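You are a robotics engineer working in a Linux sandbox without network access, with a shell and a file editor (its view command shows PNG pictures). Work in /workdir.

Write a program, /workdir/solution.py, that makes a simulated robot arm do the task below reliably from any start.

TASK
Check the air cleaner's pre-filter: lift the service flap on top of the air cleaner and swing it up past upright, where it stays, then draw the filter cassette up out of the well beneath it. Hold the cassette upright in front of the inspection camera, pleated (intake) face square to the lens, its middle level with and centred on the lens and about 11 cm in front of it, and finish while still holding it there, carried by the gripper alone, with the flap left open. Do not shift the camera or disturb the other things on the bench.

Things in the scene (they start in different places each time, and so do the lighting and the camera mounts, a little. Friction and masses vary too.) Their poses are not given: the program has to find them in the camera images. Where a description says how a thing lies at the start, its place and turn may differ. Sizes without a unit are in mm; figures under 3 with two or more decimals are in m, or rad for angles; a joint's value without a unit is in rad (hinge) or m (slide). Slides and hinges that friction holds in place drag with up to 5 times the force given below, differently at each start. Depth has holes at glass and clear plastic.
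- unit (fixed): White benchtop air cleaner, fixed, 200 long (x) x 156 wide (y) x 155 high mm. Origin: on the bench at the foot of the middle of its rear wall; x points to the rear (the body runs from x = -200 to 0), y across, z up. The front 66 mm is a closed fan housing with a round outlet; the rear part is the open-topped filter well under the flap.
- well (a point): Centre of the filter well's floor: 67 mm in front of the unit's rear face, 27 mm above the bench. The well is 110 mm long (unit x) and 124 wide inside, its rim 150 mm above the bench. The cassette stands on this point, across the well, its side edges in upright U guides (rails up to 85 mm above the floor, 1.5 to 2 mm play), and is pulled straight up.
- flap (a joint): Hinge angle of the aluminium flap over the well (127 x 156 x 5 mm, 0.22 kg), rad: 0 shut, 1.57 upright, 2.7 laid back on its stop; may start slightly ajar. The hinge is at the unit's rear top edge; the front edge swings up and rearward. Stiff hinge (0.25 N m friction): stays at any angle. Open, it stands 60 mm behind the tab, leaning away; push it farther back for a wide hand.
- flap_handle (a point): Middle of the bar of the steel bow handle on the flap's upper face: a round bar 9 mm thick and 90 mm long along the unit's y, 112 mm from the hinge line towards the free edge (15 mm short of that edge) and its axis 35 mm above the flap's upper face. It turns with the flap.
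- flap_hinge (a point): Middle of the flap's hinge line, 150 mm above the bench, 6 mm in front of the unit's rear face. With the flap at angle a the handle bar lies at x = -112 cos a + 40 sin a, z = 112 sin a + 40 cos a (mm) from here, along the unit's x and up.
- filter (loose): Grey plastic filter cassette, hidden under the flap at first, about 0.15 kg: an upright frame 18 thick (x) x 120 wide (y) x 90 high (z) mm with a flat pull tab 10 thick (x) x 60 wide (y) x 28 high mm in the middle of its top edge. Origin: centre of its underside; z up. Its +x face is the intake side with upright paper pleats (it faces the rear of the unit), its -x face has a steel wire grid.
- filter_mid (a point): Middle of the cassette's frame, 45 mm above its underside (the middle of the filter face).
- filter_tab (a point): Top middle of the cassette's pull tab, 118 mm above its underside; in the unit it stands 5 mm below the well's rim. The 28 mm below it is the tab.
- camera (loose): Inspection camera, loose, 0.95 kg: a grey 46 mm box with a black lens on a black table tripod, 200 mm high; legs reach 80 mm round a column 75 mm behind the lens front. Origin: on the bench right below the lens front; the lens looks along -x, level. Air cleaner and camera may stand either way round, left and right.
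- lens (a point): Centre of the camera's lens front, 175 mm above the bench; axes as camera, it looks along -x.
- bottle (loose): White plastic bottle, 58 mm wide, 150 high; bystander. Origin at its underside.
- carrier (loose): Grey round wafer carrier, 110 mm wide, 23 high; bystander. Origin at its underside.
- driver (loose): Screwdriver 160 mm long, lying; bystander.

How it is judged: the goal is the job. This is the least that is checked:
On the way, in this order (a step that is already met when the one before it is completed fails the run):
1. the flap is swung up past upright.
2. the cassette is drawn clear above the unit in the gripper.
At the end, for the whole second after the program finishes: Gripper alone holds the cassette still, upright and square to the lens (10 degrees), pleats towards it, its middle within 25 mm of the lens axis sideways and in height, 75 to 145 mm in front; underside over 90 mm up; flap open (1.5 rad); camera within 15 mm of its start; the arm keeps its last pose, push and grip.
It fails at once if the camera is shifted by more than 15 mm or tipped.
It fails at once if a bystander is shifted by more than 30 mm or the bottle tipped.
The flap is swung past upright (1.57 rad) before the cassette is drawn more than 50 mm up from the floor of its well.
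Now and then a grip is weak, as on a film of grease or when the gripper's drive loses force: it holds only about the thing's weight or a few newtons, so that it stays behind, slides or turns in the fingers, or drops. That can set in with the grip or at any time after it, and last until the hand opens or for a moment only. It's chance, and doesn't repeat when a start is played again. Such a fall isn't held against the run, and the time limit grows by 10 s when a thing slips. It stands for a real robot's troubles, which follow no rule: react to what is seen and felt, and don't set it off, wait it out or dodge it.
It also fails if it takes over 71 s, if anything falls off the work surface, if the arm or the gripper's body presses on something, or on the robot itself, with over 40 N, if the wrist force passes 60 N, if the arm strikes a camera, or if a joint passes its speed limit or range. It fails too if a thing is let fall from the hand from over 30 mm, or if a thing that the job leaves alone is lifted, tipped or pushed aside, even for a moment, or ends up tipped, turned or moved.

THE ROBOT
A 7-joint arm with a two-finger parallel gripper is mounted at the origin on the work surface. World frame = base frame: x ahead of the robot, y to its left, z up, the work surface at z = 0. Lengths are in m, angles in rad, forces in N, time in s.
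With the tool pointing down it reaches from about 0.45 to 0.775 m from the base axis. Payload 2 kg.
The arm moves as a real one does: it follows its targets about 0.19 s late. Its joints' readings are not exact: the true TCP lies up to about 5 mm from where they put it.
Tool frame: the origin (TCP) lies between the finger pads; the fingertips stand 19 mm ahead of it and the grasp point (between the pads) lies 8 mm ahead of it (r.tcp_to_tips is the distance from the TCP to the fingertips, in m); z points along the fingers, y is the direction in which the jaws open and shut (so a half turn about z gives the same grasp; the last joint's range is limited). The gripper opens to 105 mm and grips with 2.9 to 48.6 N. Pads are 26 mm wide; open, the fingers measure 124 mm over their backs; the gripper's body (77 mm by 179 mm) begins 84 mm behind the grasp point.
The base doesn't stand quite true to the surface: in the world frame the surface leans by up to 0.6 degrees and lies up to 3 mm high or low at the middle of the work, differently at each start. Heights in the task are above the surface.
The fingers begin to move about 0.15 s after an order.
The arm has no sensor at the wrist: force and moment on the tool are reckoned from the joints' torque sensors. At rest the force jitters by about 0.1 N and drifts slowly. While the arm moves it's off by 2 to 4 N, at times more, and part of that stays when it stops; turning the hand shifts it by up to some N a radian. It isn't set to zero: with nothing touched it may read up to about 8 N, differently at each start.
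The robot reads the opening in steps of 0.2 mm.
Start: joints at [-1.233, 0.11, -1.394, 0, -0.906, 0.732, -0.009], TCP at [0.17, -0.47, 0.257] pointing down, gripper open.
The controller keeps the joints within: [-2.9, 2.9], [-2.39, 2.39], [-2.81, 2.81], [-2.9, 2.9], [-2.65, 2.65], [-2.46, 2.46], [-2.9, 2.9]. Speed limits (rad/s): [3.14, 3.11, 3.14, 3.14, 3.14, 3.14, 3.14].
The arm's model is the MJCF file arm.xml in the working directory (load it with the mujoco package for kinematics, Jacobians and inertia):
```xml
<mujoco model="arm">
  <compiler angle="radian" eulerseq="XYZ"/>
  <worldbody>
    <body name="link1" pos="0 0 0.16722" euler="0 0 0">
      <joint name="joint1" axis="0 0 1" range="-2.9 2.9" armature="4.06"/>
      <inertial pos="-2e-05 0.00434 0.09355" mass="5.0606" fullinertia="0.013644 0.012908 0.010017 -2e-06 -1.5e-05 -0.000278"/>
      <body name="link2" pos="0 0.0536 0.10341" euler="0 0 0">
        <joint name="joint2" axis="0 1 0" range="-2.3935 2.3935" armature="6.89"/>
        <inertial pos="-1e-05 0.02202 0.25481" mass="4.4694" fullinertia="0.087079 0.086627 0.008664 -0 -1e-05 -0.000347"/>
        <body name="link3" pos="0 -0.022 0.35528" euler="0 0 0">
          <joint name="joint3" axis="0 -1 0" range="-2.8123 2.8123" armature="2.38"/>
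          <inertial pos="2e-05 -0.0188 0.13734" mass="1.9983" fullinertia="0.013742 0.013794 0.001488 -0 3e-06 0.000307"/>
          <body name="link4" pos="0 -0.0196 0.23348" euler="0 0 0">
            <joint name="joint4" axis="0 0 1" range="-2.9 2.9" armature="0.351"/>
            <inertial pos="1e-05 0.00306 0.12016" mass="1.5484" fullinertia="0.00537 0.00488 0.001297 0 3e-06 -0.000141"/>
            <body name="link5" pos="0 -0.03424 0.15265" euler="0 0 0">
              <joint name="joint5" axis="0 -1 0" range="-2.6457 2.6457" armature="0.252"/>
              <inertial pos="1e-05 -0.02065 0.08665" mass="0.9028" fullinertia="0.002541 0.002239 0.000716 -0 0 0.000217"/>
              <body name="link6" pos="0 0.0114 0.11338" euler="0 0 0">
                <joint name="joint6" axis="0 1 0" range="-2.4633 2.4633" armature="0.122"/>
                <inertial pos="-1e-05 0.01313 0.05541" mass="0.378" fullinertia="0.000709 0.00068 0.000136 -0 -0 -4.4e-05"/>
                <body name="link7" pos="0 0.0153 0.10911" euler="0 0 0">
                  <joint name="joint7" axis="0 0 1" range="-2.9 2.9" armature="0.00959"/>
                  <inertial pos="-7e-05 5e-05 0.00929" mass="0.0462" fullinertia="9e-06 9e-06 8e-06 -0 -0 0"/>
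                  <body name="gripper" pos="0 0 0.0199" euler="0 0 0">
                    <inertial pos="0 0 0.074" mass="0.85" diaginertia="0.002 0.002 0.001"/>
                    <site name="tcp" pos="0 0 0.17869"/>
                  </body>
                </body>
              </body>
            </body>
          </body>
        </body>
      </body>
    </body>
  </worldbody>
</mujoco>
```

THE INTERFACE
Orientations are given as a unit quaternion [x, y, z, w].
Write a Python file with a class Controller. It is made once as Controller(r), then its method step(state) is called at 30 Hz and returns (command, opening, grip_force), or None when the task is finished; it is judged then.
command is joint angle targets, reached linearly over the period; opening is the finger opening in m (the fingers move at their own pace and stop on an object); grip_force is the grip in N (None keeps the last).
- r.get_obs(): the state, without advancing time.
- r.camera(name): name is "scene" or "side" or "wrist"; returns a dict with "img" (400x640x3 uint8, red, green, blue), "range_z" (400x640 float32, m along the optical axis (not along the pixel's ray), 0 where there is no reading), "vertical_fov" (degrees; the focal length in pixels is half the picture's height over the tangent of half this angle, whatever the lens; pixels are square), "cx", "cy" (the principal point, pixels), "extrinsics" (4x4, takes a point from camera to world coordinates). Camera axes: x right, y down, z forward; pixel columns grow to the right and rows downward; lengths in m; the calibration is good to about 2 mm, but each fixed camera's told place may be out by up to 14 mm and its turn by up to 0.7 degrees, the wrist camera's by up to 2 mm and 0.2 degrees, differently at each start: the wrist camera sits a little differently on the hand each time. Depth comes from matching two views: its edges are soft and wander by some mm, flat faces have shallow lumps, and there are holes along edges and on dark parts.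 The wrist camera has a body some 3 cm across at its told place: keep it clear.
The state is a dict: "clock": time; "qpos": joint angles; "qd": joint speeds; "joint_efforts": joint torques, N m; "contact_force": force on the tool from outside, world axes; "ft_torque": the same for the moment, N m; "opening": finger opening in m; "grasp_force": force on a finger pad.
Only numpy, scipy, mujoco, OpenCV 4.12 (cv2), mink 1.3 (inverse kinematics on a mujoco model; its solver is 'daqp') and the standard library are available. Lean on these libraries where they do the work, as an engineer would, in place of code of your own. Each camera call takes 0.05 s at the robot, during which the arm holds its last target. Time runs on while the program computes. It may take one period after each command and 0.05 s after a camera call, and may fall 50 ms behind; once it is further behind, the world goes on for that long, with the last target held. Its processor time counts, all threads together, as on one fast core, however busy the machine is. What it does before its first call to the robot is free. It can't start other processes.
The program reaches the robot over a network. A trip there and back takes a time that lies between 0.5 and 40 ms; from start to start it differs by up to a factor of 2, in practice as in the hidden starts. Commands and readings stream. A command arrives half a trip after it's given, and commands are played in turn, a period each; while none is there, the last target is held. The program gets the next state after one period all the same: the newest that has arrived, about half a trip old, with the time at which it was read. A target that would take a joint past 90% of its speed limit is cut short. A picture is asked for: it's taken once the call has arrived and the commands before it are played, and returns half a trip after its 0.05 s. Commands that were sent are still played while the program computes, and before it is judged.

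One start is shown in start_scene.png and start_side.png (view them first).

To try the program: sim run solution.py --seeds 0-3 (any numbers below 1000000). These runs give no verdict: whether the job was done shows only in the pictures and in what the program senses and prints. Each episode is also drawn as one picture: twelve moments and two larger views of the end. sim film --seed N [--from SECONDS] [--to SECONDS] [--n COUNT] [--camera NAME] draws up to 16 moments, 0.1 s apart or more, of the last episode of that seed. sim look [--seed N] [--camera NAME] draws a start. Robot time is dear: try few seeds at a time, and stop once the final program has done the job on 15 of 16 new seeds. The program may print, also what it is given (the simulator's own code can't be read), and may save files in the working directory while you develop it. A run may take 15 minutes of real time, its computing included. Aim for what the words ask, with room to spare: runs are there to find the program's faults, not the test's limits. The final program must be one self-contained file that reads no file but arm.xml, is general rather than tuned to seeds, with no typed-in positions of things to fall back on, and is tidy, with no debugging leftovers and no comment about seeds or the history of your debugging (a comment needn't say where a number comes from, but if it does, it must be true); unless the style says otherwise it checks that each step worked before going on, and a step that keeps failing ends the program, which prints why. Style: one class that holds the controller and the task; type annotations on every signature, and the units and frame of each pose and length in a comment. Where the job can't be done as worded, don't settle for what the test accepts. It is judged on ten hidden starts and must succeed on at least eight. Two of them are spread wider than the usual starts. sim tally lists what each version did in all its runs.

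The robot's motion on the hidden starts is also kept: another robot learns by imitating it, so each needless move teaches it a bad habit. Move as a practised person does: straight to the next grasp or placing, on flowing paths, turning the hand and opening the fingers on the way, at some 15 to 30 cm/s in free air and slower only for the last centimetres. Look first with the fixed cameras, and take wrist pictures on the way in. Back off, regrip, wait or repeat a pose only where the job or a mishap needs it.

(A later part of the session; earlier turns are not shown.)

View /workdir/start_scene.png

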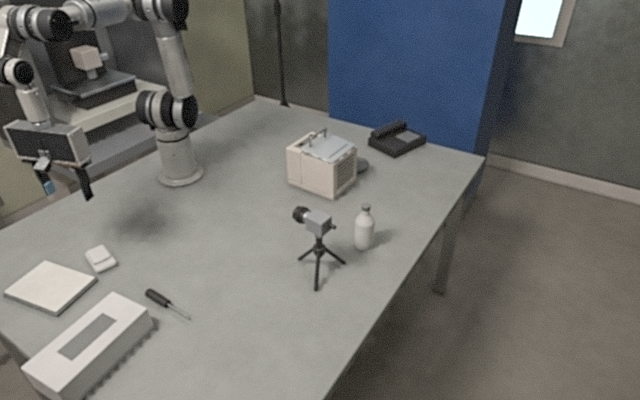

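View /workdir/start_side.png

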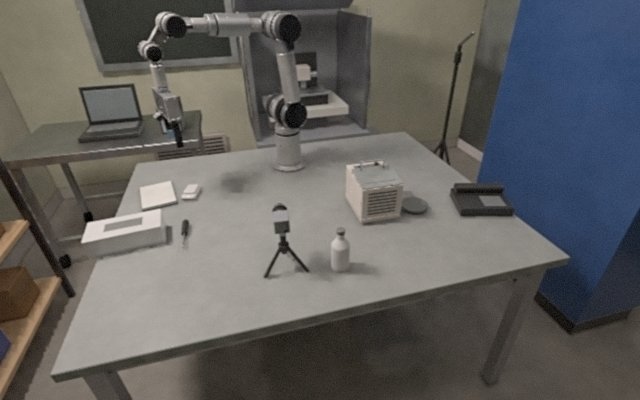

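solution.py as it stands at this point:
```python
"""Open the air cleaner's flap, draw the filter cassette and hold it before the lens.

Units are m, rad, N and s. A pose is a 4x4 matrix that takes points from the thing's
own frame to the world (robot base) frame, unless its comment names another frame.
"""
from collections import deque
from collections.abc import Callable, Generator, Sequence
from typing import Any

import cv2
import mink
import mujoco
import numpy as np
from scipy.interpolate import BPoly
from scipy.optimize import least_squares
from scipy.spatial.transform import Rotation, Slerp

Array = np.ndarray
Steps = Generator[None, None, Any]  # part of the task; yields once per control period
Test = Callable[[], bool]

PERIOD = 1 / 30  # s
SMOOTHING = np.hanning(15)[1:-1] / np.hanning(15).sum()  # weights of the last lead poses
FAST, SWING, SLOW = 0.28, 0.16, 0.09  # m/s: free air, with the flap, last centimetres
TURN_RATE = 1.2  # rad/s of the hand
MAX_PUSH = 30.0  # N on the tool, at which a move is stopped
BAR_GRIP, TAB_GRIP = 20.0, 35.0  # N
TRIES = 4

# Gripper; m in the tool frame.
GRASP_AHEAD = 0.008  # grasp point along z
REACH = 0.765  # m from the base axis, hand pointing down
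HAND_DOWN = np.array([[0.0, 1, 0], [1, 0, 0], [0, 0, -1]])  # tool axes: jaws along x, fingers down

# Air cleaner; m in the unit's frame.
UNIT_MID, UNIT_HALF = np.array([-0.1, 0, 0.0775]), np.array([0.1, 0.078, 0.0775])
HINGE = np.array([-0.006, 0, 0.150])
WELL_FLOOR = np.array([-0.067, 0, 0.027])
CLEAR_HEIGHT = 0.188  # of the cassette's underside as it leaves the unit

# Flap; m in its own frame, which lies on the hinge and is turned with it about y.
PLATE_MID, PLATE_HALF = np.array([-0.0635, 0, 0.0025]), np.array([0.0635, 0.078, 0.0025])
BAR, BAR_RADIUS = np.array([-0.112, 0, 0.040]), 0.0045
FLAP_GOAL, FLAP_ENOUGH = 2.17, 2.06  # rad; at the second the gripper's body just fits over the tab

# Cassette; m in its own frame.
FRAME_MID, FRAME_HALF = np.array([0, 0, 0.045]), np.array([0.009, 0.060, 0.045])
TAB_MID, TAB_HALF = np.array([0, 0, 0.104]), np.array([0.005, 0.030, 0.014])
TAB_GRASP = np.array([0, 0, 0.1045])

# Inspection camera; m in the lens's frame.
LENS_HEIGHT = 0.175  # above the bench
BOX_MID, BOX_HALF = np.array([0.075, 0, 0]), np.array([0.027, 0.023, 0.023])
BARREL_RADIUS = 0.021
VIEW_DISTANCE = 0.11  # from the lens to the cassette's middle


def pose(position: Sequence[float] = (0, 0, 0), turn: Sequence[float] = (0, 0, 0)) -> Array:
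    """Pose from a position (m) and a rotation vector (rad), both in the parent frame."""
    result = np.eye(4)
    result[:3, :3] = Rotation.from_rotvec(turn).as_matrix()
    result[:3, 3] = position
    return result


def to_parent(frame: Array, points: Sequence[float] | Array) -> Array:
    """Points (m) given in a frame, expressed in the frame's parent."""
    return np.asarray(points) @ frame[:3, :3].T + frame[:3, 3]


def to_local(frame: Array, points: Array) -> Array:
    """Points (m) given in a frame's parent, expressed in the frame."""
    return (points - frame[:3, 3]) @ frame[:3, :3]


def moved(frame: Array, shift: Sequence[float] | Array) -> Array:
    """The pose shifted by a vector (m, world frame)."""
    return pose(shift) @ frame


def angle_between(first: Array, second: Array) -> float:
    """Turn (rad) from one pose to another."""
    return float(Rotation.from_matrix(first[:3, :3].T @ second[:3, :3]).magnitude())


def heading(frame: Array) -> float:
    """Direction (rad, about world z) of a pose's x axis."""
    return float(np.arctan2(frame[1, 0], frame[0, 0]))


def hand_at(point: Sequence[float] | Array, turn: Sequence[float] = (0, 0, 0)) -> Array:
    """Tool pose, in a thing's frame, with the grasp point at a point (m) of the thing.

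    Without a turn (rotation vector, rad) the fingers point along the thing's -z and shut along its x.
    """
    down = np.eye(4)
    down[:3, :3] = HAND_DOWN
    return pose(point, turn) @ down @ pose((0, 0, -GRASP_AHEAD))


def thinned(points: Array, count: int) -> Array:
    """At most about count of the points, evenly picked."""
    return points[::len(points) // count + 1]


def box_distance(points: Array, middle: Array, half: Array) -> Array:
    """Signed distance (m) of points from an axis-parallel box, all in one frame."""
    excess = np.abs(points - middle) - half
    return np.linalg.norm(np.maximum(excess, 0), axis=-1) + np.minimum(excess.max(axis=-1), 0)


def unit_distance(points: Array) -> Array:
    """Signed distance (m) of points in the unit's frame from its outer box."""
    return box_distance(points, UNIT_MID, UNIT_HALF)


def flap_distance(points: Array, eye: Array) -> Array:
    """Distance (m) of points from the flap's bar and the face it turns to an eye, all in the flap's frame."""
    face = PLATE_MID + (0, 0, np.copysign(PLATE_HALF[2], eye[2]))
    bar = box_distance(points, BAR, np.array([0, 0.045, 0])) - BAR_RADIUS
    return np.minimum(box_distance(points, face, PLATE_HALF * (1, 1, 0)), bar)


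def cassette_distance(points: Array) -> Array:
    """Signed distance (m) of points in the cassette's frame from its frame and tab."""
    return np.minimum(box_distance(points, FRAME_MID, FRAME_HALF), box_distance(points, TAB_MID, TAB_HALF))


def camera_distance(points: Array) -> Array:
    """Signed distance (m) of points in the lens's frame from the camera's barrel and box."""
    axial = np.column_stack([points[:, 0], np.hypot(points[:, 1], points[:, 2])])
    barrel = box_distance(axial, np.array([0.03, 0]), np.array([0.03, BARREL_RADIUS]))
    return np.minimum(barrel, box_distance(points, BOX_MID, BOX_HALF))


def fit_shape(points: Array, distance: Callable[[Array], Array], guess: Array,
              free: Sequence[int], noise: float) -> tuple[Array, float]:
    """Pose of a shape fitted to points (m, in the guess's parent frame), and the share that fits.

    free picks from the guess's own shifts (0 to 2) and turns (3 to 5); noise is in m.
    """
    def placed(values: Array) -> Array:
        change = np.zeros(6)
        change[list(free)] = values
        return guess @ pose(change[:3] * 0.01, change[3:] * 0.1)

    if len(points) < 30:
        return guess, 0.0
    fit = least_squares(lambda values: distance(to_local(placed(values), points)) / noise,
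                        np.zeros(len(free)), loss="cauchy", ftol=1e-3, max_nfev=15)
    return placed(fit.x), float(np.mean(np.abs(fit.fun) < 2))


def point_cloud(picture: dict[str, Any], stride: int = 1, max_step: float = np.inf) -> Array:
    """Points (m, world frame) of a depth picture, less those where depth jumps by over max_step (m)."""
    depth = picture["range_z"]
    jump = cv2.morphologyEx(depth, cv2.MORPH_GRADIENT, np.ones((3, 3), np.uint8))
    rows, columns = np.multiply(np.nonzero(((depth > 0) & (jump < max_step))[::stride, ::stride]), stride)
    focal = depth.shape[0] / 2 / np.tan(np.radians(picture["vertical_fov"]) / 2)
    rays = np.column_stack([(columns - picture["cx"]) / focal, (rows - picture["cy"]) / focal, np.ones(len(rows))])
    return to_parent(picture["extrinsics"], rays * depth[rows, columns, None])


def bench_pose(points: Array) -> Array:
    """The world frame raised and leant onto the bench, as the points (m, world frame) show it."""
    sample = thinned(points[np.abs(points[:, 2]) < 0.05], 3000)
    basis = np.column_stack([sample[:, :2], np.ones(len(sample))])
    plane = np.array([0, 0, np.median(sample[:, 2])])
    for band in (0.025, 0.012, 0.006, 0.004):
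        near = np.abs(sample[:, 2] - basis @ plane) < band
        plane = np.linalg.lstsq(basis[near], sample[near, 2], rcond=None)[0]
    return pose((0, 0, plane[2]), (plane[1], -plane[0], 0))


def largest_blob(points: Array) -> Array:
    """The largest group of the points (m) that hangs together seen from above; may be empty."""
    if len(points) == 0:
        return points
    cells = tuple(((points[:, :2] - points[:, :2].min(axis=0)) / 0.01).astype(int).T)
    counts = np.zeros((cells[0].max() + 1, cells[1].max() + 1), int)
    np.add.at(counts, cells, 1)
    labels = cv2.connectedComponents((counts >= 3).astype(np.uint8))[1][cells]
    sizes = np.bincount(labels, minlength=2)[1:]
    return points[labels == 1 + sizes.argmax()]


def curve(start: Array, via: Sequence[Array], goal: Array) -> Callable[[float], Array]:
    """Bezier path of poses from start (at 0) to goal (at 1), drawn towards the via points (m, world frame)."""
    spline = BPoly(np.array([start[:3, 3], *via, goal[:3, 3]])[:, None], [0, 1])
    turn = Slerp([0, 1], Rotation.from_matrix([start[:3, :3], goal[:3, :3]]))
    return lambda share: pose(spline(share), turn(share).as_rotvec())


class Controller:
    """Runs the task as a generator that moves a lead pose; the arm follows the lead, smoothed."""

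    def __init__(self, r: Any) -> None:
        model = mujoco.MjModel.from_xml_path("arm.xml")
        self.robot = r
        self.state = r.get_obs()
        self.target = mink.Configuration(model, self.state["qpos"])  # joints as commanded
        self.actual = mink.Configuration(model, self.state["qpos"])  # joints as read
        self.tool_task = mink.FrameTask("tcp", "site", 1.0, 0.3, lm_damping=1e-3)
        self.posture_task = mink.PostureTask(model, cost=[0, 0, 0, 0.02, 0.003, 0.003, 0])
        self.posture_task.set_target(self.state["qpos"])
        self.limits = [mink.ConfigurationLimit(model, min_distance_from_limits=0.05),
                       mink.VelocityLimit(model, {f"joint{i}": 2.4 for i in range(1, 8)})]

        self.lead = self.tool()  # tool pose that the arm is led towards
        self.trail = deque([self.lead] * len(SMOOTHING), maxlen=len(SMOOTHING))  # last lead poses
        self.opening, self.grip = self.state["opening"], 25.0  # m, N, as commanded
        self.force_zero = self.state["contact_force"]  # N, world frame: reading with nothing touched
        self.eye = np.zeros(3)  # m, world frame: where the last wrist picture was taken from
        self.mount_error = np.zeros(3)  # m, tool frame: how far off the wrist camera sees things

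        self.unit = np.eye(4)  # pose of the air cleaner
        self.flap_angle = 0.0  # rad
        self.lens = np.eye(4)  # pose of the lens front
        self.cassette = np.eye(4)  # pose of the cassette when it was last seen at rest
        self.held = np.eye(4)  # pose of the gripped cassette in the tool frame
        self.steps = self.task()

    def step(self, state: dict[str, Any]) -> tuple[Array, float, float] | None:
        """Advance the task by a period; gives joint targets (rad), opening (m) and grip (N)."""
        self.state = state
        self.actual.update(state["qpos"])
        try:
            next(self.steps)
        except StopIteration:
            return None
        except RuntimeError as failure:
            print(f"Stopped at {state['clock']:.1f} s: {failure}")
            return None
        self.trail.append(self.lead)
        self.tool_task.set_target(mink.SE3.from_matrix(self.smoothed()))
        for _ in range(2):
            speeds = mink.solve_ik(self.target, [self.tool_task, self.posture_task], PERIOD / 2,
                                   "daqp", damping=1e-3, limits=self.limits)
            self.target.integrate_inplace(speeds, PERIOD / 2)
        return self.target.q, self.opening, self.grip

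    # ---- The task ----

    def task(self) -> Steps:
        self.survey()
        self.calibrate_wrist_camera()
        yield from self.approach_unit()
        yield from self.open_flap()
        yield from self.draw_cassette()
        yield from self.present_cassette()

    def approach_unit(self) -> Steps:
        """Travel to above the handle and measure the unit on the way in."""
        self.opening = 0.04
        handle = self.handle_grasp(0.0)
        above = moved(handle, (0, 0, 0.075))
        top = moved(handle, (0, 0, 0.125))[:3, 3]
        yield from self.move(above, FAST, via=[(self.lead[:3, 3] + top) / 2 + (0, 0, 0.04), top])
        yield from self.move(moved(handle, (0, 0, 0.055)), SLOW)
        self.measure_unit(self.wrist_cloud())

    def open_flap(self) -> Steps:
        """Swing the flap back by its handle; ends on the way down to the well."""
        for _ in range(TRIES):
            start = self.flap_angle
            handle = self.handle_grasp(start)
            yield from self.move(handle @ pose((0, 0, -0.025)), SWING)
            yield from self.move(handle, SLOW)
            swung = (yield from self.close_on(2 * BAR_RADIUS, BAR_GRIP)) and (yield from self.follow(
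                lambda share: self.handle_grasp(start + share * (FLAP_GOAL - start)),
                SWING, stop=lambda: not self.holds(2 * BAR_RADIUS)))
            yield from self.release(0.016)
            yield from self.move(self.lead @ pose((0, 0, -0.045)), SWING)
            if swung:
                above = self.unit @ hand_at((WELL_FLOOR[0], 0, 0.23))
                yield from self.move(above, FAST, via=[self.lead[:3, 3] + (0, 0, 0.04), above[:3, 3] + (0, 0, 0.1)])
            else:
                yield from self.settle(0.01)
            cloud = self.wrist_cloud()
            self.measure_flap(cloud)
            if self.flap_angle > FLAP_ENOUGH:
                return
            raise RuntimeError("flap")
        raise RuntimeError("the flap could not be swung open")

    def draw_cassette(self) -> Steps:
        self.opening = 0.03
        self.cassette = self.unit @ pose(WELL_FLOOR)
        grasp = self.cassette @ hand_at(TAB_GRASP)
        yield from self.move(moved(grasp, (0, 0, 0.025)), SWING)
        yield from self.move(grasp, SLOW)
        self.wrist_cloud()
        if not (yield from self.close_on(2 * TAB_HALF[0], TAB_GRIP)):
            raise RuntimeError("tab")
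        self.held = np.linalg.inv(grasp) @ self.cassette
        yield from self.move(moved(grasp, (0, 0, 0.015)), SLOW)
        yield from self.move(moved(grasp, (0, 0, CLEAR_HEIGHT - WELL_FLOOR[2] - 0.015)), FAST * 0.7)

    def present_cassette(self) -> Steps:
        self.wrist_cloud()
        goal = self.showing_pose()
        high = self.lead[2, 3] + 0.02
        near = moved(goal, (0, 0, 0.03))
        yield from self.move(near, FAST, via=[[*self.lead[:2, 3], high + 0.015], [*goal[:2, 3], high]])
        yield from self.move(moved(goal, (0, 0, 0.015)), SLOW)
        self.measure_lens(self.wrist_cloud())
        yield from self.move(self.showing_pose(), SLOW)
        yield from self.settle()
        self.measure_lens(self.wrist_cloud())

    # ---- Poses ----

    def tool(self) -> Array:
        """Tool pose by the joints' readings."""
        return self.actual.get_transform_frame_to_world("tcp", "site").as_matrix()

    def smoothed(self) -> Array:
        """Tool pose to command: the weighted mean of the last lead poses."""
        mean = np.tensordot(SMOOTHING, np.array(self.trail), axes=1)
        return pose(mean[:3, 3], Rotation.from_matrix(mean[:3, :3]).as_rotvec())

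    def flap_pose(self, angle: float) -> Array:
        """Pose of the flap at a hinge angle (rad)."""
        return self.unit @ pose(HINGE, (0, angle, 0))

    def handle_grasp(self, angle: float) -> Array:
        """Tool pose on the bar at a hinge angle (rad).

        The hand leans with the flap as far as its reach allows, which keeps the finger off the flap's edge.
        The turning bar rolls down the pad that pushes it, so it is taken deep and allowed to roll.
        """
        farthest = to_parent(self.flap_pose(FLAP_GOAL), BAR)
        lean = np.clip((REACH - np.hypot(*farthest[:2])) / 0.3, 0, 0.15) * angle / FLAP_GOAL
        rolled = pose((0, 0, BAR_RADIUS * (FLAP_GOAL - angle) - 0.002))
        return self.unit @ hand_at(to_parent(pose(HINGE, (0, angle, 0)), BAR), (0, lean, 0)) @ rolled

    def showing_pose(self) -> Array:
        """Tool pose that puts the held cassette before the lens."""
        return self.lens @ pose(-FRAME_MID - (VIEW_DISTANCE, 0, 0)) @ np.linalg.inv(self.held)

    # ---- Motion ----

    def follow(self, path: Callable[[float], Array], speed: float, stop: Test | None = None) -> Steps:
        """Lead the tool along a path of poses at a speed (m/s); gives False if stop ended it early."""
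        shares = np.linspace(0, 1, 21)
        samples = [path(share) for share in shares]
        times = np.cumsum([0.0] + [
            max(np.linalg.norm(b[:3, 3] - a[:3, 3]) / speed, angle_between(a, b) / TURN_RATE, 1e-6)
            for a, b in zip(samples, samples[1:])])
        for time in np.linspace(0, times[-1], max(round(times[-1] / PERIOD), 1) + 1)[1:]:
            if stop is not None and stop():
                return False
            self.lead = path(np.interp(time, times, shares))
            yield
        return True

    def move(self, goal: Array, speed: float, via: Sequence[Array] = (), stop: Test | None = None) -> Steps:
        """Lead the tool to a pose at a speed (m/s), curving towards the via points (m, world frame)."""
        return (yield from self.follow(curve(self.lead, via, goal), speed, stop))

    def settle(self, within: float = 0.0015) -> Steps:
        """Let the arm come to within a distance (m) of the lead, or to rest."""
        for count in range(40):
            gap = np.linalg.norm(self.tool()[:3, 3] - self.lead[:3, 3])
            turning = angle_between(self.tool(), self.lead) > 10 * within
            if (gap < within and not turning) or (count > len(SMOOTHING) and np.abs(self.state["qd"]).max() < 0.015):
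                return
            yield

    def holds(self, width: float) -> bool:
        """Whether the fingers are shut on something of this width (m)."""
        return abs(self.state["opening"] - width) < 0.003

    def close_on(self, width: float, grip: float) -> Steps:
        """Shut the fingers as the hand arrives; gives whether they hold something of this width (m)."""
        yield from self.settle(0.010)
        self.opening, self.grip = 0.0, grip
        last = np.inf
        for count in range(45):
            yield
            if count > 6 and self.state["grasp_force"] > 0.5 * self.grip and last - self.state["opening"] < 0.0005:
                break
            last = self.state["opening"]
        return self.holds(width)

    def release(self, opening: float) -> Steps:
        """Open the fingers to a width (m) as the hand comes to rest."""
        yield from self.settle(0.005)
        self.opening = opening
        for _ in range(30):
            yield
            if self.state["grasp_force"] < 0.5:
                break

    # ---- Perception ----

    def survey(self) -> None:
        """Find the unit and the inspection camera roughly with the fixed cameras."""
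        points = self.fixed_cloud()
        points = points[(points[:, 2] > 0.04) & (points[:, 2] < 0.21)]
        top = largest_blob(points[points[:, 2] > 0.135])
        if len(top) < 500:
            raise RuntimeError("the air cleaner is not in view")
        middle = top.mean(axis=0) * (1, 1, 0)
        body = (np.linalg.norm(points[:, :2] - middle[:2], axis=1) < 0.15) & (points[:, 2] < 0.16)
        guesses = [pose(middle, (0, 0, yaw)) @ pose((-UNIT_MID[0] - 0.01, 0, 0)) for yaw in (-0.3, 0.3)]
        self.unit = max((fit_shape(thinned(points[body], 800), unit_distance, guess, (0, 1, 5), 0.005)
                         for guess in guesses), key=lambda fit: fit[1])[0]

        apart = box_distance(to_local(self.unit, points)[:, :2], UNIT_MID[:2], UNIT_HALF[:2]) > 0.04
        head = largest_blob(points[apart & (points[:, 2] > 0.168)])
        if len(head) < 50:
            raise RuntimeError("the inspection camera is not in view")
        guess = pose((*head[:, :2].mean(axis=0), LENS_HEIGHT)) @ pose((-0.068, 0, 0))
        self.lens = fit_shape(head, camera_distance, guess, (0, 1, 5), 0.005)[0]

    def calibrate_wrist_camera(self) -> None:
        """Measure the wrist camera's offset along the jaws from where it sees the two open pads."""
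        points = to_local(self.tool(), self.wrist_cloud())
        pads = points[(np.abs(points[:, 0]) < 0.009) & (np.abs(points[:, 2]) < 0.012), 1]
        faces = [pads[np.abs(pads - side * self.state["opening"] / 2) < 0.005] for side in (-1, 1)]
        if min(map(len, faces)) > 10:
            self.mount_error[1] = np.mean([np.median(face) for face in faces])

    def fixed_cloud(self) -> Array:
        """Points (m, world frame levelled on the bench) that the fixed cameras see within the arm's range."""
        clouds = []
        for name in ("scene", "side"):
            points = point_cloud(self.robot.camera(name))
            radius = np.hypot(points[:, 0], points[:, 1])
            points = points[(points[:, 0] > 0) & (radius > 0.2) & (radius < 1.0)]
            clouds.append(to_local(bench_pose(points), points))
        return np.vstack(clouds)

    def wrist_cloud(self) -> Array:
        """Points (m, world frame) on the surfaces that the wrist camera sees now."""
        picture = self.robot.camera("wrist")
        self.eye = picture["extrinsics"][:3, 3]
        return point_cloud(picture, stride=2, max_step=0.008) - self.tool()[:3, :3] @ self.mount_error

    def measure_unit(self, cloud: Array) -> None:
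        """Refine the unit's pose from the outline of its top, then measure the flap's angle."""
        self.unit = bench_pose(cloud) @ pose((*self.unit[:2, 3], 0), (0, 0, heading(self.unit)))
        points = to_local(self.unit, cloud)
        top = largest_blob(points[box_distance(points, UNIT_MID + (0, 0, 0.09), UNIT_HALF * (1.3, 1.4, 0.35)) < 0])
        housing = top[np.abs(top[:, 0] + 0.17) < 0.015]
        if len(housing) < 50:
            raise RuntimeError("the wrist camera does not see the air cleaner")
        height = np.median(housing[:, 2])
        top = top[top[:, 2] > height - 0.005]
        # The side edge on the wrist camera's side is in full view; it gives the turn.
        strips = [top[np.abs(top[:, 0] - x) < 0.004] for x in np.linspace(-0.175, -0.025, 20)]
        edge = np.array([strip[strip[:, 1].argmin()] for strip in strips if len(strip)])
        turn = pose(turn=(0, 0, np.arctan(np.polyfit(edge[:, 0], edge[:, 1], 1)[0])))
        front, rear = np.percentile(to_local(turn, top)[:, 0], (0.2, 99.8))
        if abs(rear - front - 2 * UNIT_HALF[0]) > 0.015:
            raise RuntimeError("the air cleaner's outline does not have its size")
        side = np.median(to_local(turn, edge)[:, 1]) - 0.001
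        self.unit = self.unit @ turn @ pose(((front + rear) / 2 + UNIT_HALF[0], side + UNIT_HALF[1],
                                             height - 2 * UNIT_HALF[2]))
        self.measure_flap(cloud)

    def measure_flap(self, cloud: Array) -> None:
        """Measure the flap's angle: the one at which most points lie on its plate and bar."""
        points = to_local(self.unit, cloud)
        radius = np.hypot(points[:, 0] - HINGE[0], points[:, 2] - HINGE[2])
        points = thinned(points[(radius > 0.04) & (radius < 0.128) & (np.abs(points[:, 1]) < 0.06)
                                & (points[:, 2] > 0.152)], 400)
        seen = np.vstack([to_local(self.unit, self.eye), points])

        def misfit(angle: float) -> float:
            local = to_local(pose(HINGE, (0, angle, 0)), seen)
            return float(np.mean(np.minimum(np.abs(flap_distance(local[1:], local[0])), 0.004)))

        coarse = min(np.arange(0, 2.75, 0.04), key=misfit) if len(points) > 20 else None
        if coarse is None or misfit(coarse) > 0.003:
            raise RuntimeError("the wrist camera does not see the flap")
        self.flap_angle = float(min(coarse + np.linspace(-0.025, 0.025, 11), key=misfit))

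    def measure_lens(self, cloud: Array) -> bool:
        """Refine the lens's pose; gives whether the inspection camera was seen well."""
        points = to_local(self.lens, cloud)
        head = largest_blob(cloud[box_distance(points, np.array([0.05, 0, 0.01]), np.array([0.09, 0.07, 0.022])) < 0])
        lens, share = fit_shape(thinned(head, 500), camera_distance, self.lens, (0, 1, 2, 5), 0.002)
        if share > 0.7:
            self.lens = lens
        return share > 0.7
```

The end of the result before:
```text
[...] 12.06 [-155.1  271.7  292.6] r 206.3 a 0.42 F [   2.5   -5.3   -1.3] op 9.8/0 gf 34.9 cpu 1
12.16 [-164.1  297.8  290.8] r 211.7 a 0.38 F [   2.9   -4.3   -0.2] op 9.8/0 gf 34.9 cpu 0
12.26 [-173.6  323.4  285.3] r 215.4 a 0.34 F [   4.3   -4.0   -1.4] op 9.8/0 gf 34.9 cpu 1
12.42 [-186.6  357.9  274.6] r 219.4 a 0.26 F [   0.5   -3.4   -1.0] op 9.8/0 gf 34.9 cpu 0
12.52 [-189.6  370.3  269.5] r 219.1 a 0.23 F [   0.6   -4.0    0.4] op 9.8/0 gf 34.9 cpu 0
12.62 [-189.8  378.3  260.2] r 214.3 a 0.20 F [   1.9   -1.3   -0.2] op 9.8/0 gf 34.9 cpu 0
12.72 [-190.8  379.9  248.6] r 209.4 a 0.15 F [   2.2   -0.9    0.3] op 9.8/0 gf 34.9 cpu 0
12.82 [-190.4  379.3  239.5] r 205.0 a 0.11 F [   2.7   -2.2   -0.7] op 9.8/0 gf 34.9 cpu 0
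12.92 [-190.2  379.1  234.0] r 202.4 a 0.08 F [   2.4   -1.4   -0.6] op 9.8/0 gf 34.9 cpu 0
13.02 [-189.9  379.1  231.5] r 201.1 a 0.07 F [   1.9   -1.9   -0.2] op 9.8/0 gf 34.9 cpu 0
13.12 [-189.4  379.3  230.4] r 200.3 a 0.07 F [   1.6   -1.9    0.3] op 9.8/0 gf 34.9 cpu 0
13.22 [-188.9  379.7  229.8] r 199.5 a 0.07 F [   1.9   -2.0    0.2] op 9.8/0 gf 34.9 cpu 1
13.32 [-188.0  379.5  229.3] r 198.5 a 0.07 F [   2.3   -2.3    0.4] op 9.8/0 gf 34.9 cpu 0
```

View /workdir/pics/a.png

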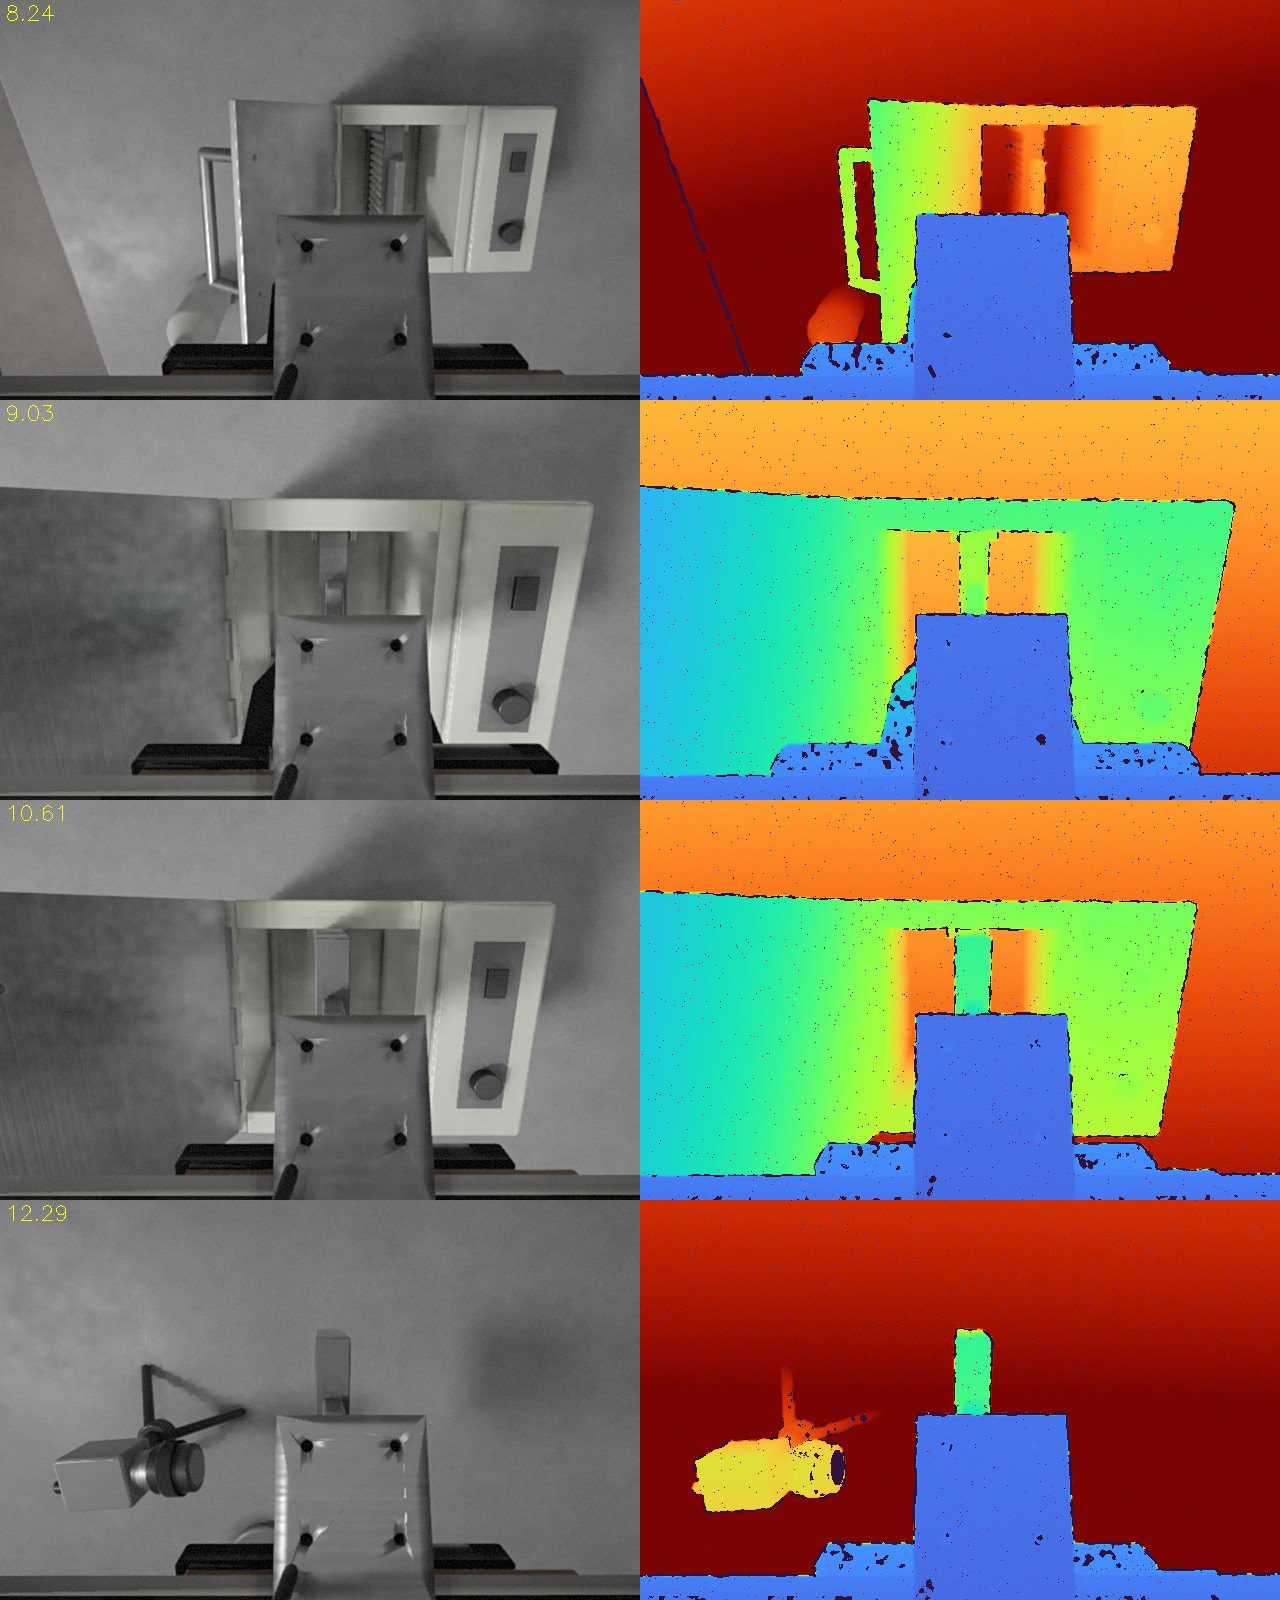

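```bash
cd /workdir; python - <<'E'
s=open('solution.py').read()
a=s.index('    def settle');b=s.index('    def holds')
s=s[:a]+'''    def settle(self, within: float = 0.002) -> Steps:
        """Let the arm come to within a distance (m) of the lead, or as near as it gets."""
        for _ in range(len(SMOOTHING) + 8):
            tool = self.tool()
            if np.linalg.norm(tool[:3, 3] - self.lead[:3, 3]) + 0.1 * angle_between(tool, self.lead) < within:
                return
            yield

'''+s[b:]
a=s.index('    def release');b=s.index('    # ---- Perception')
s=s[:a]+'''    def release(self, opening: float) -> Steps:
        """Open the fingers to a width (m) as the hand comes to rest."""
        yield from self.settle(0.012)
        self.opening = opening
        for _ in range(3):
            yield

'''+s[b:]
s=s.replace('FLAP_GOAL, FLAP_ENOUGH = 2.17','FLAP_GOAL, FLAP_ENOUGH = 2.2').replace('self.release(0.016)','self.release(0.018)')
s=s.replace('''        self.wrist_cloud()
        if not (yield''','''        if not (yield''')
s=s.replace('''        self.wrist_cloud()
        goal =''','''        self.measure_held(self.wrist_cloud())
        goal =''').replace('''        self.measure_lens(self.wrist_cloud())
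''','''        cloud = self.wrist_cloud()
        self.measure_lens(cloud)
        self.measure_held(cloud)
''').replace("CLEAR_HEIGHT - WELL_FLOOR[2] - 0.015","CLEAR_HEIGHT - WELL_FLOOR[2]").replace("high = self.lead[2, 3] + 0.02","high = self.lead[2, 3] + 0.005")
s+='''
    def measure_held(self, cloud: Array) -> bool:
        """Measure how the cassette has slid and turned between the pads; gives whether it was seen."""
        points = to_local(self.eye @ np.linalg.inv(self.eye_mount), cloud)
        fingers = (np.abs(points[:, 0]) < 0.016) & (points[:, 2] < 0.021)
        near = cassette_distance(to_local(self.held, points)) < 0.025
        between = np.abs(points[:, 1]) < np.abs(self.held[1, :3]) @ FRAME_HALF + 0.002
        points = thinned(points[near & between & ~fingers & (points[:, 2] > -0.03)], 300)
        slip, share = fit_shape(points, lambda local: cassette_distance(to_local(self.held, local)),
                                np.eye(4), (0, 2, 4), 0.001)
        if share > 0.7:
            self.held = slip @ self.held
        return share > 0.7
'''
s=s.replace('''self.eye = picture["extrinsics"][:3, 3]
        return point_cloud(picture, stride=2, max_step=0.008) - self.tool()[:3, :3] @ self.mount_error''','''self.eye = picture["extrinsics"]
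        return point_cloud(picture, stride=2, max_step=0.008) - self.tool()[:3, :3] @ self.mount_error''')
s=s.replace('to_local(self.unit, self.eye)','to_local(self.unit, self.eye[:3, 3])')
s=s.replace('''self.eye = np.zeros(3)  # m, world frame: where the last wrist picture was taken from''','''self.eye = np.eye(4)  # pose of the wrist camera at its last picture
        self.eye_mount = np.eye(4)  # pose of the wrist camera in the tool frame''')
s=s.replace('''        pads = points[''','''        self.eye_mount = np.linalg.inv(self.tool()) @ self.eye
        pads = points[''')
open('solution.py','w').write(s)
E
cat solution.py hook.py > dev.py; sim run dev.py --seeds 0-5 | grep -v -e drawn
```

```text
seed 0: ran (13.68 s)
  peaks (forces smoothed over 0.04 s; joint_speed as a share of its limit): {'wrist_N': 20.04, 'joint_speed': 0.41}
  printed:
    0.00 survey None ([616.8, 180.5, 0.0, 0.0, 0.0, -17.0], [584.7, -147.4, 175.0, 0.0, 0.0, 9.4])
    3.16 measure_flap None 0.0
    3.16 measure_unit None ([615.7, 181.1, 1.7, 0.4, 0.4, -17.3], array([ 0.    , -0.0019,  0.    ]))
    7.54 measure_flap None 2.155
    9.93 measure_held True [0.0, 10.2, 4.1, 5.2, 0.0, 0.0]
    11.52 measure_lens True [584.9, -143.8, 174.4, 0.0, 0.0, 8.7]
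    11.52 measure_held True [0.0, 0.5, -0.2, 0.2, 0.0, 0.0]
    12.33 measure_lens True [585.0, -144.2, 174.8, 0.0, 0.0, 7.5]
    12.33 measure_held True [-0.0, -0.5, -0.6, -0.2, 0.0, 0.0]
    data/run_616_181.pkl
seed 1: ran (12.32 s)
  peaks (forces smoothed over 0.04 s; joint_speed as a share of its limit): {'wrist_N': 17.63, 'joint_speed': 0.4}
  printed:
    0.00 survey None ([598.6, -208.0, 0.0, 0.0, 0.0, 14.9], [601.6, 130.3, 175.0, 0.0, 0.0, -3.9])
    1.86 measure_flap None 0.09
    1.86 measure_unit None ([595.5, -203.0, -0.9, 0.6, 0.7, 14.9], array([0.    , 0.0002, 0.    ]))
    6.17 measure_flap None 2.145
    8.56 measure_held True [-0.0, 13.0, 6.3, 6.4, 0.0, 0.0]
    10.08 measure_lens True [601.0, 131.1, 171.9, 0.0, 0.0, -3.0]
    10.08 measure_held True [-0.0, 0.1, 0.6, 0.0, 0.0, 0.0]
    10.97 measure_lens True [600.8, 131.0, 171.5, 0.0, 0.0, -3.5]
    10.97 measure_held True [-0.0, 0.2, 0.8, 0.1, 0.0, 0.0]
    data/run_595_-203.pkl
seed 2: ran (13.52 s)
  peaks (forces smoothed over 0.04 s; joint_speed as a share of its limit): {'wrist_N': 28.12, 'joint_speed': 0.38}
  printed:
    0.00 survey None ([611.1, 191.6, 0.0, 0.0, 0.0, -13.1], [634.7, -156.9, 175.0, 0.0, 0.0, -12.3])
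    3.16 measure_flap None 0.08
    3.16 measure_unit None ([592.3, 185.0, -2.6, 0.5, 0.5, -14.6], array([ 0.    , -0.0016,  0.    ]))
    7.51 measure_flap None 2.14
    9.89 measure_held True [-0.0, 9.7, 3.8, 4.4, -0.0, -0.0]
    11.31 measure_lens True [617.1, -159.3, 168.8, 0.0, 0.0, -14.8]
    11.31 measure_held True [-0.0, 1.3, 3.5, 0.1, -0.0, -0.0]
    12.16 measure_lens True [618.2, -159.3, 169.0, 0.0, 0.0, -16.0]
    12.16 measure_held True [-0.0, 1.3, 3.5, 0.2, -0.0, -0.0]
    data/run_592_185.pkl
seed 3: ran (12.45 s)
  peaks (forces smoothed over 0.04 s; joint_speed as a share of its limit): {'wrist_N': 15.37, 'joint_speed': 0.41}
  printed:
    0.00 survey None ([589.3, -205.9, 0.0, 0.0, 0.0, 3.0], [639.9, 144.9, 175.0, 0.0, 0.0, -9.2])
    1.89 measure_flap None 0.065
    1.89 measure_unit None ([583.8, -203.9, -4.8, 0.6, -0.4, 1.9], array([ 0.    , -0.0012,  0.    ]))
    6.24 measure_flap None 2.16
    8.62 measure_held True [0.0, 12.2, 5.6, 6.2, -0.0, 0.0]
    10.18 measure_lens True [632.3, 148.0, 170.6, 0.0, 0.0, -12.3]
    10.18 measure_held True [-0.0, -0.4, 0.2, -0.1, -0.0, 0.0]
    11.10 measure_lens True [631.2, 147.1, 170.3, 0.0, 0.0, -11.9]
    11.10 measure_held True [-0.0, -0.4, 0.1, -0.2, -0.0, 0.0]
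    data/run_584_-204.pkl
seed 4: ran (13.71 s)
  peaks (forces smoothed over 0.04 s; joint_speed as a share of its limit): {'wrist_N': 19.0, 'joint_speed': 0.4}
  printed:
    0.00 survey None ([630.2, 194.4, 0.0, 0.0, 0.0, -14.2], [545.5, -207.0, 175.0, 0.0, 0.0, -13.9])
    3.19 measure_flap None 0.095
    3.19 measure_unit None ([633.7, 199.7, -1.9, -0.0, 0.7, -14.8], array([ 0.    , -0.0013,  0.    ]))
    7.44 measure_flap None 2.095
    9.82 measure_held True [0.0, 9.3, 2.8, 4.4, -0.0, 0.0]
    11.54 measure_lens True [549.5, -204.4, 173.4, 0.0, 0.0, -11.5]
    11.54 measure_held True [0.0, 0.4, -1.0, 0.1, -0.0, 0.0]
    12.36 measure_lens True [549.9, -204.7, 173.7, 0.0, 0.0, -11.1]
    12.36 measure_held True [0.0, 1.0, -0.7, 0.3, -0.0, 0.0]
    data/run_634_200.pkl
seed 5: ran (12.48 s)
  peaks (forces smoothed over 0.04 s; joint_speed as a share of its limit): {'wrist_N': 25.25, 'joint_speed': 0.42}
  printed:
    0.00 survey None ([582.3, -219.4, 0.0, 0.0, 0.0, -7.3], [625.7, 199.6, 175.0, 0.0, 0.0, -14.2])
    1.89 measure_flap None 0.115
    1.89 measure_unit None ([581.1, -209.8, -5.7, 0.9, 0.4, -8.1], array([ 0.    , -0.0019,  0.    ]))
    6.14 measure_flap None 2.175
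    8.53 measure_held True [0.0, 13.5, -0.4, 0.3, -0.0, 0.0]
    10.35 measure_lens True [627.3, 205.1, 171.0, 0.0, 0.0, -15.5]
    10.35 measure_held True [0.0, 11.9, -0.9, -0.5, -0.0, 0.0]
    11.13 measure_lens True [626.7, 204.3, 171.0, 0.0, 0.0, -15.4]
    11.13 measure_held True [0.0, 12.5, -1.0, -0.4, -0.0, 0.0]
    data/run_581_-210.pkl
6 run
```

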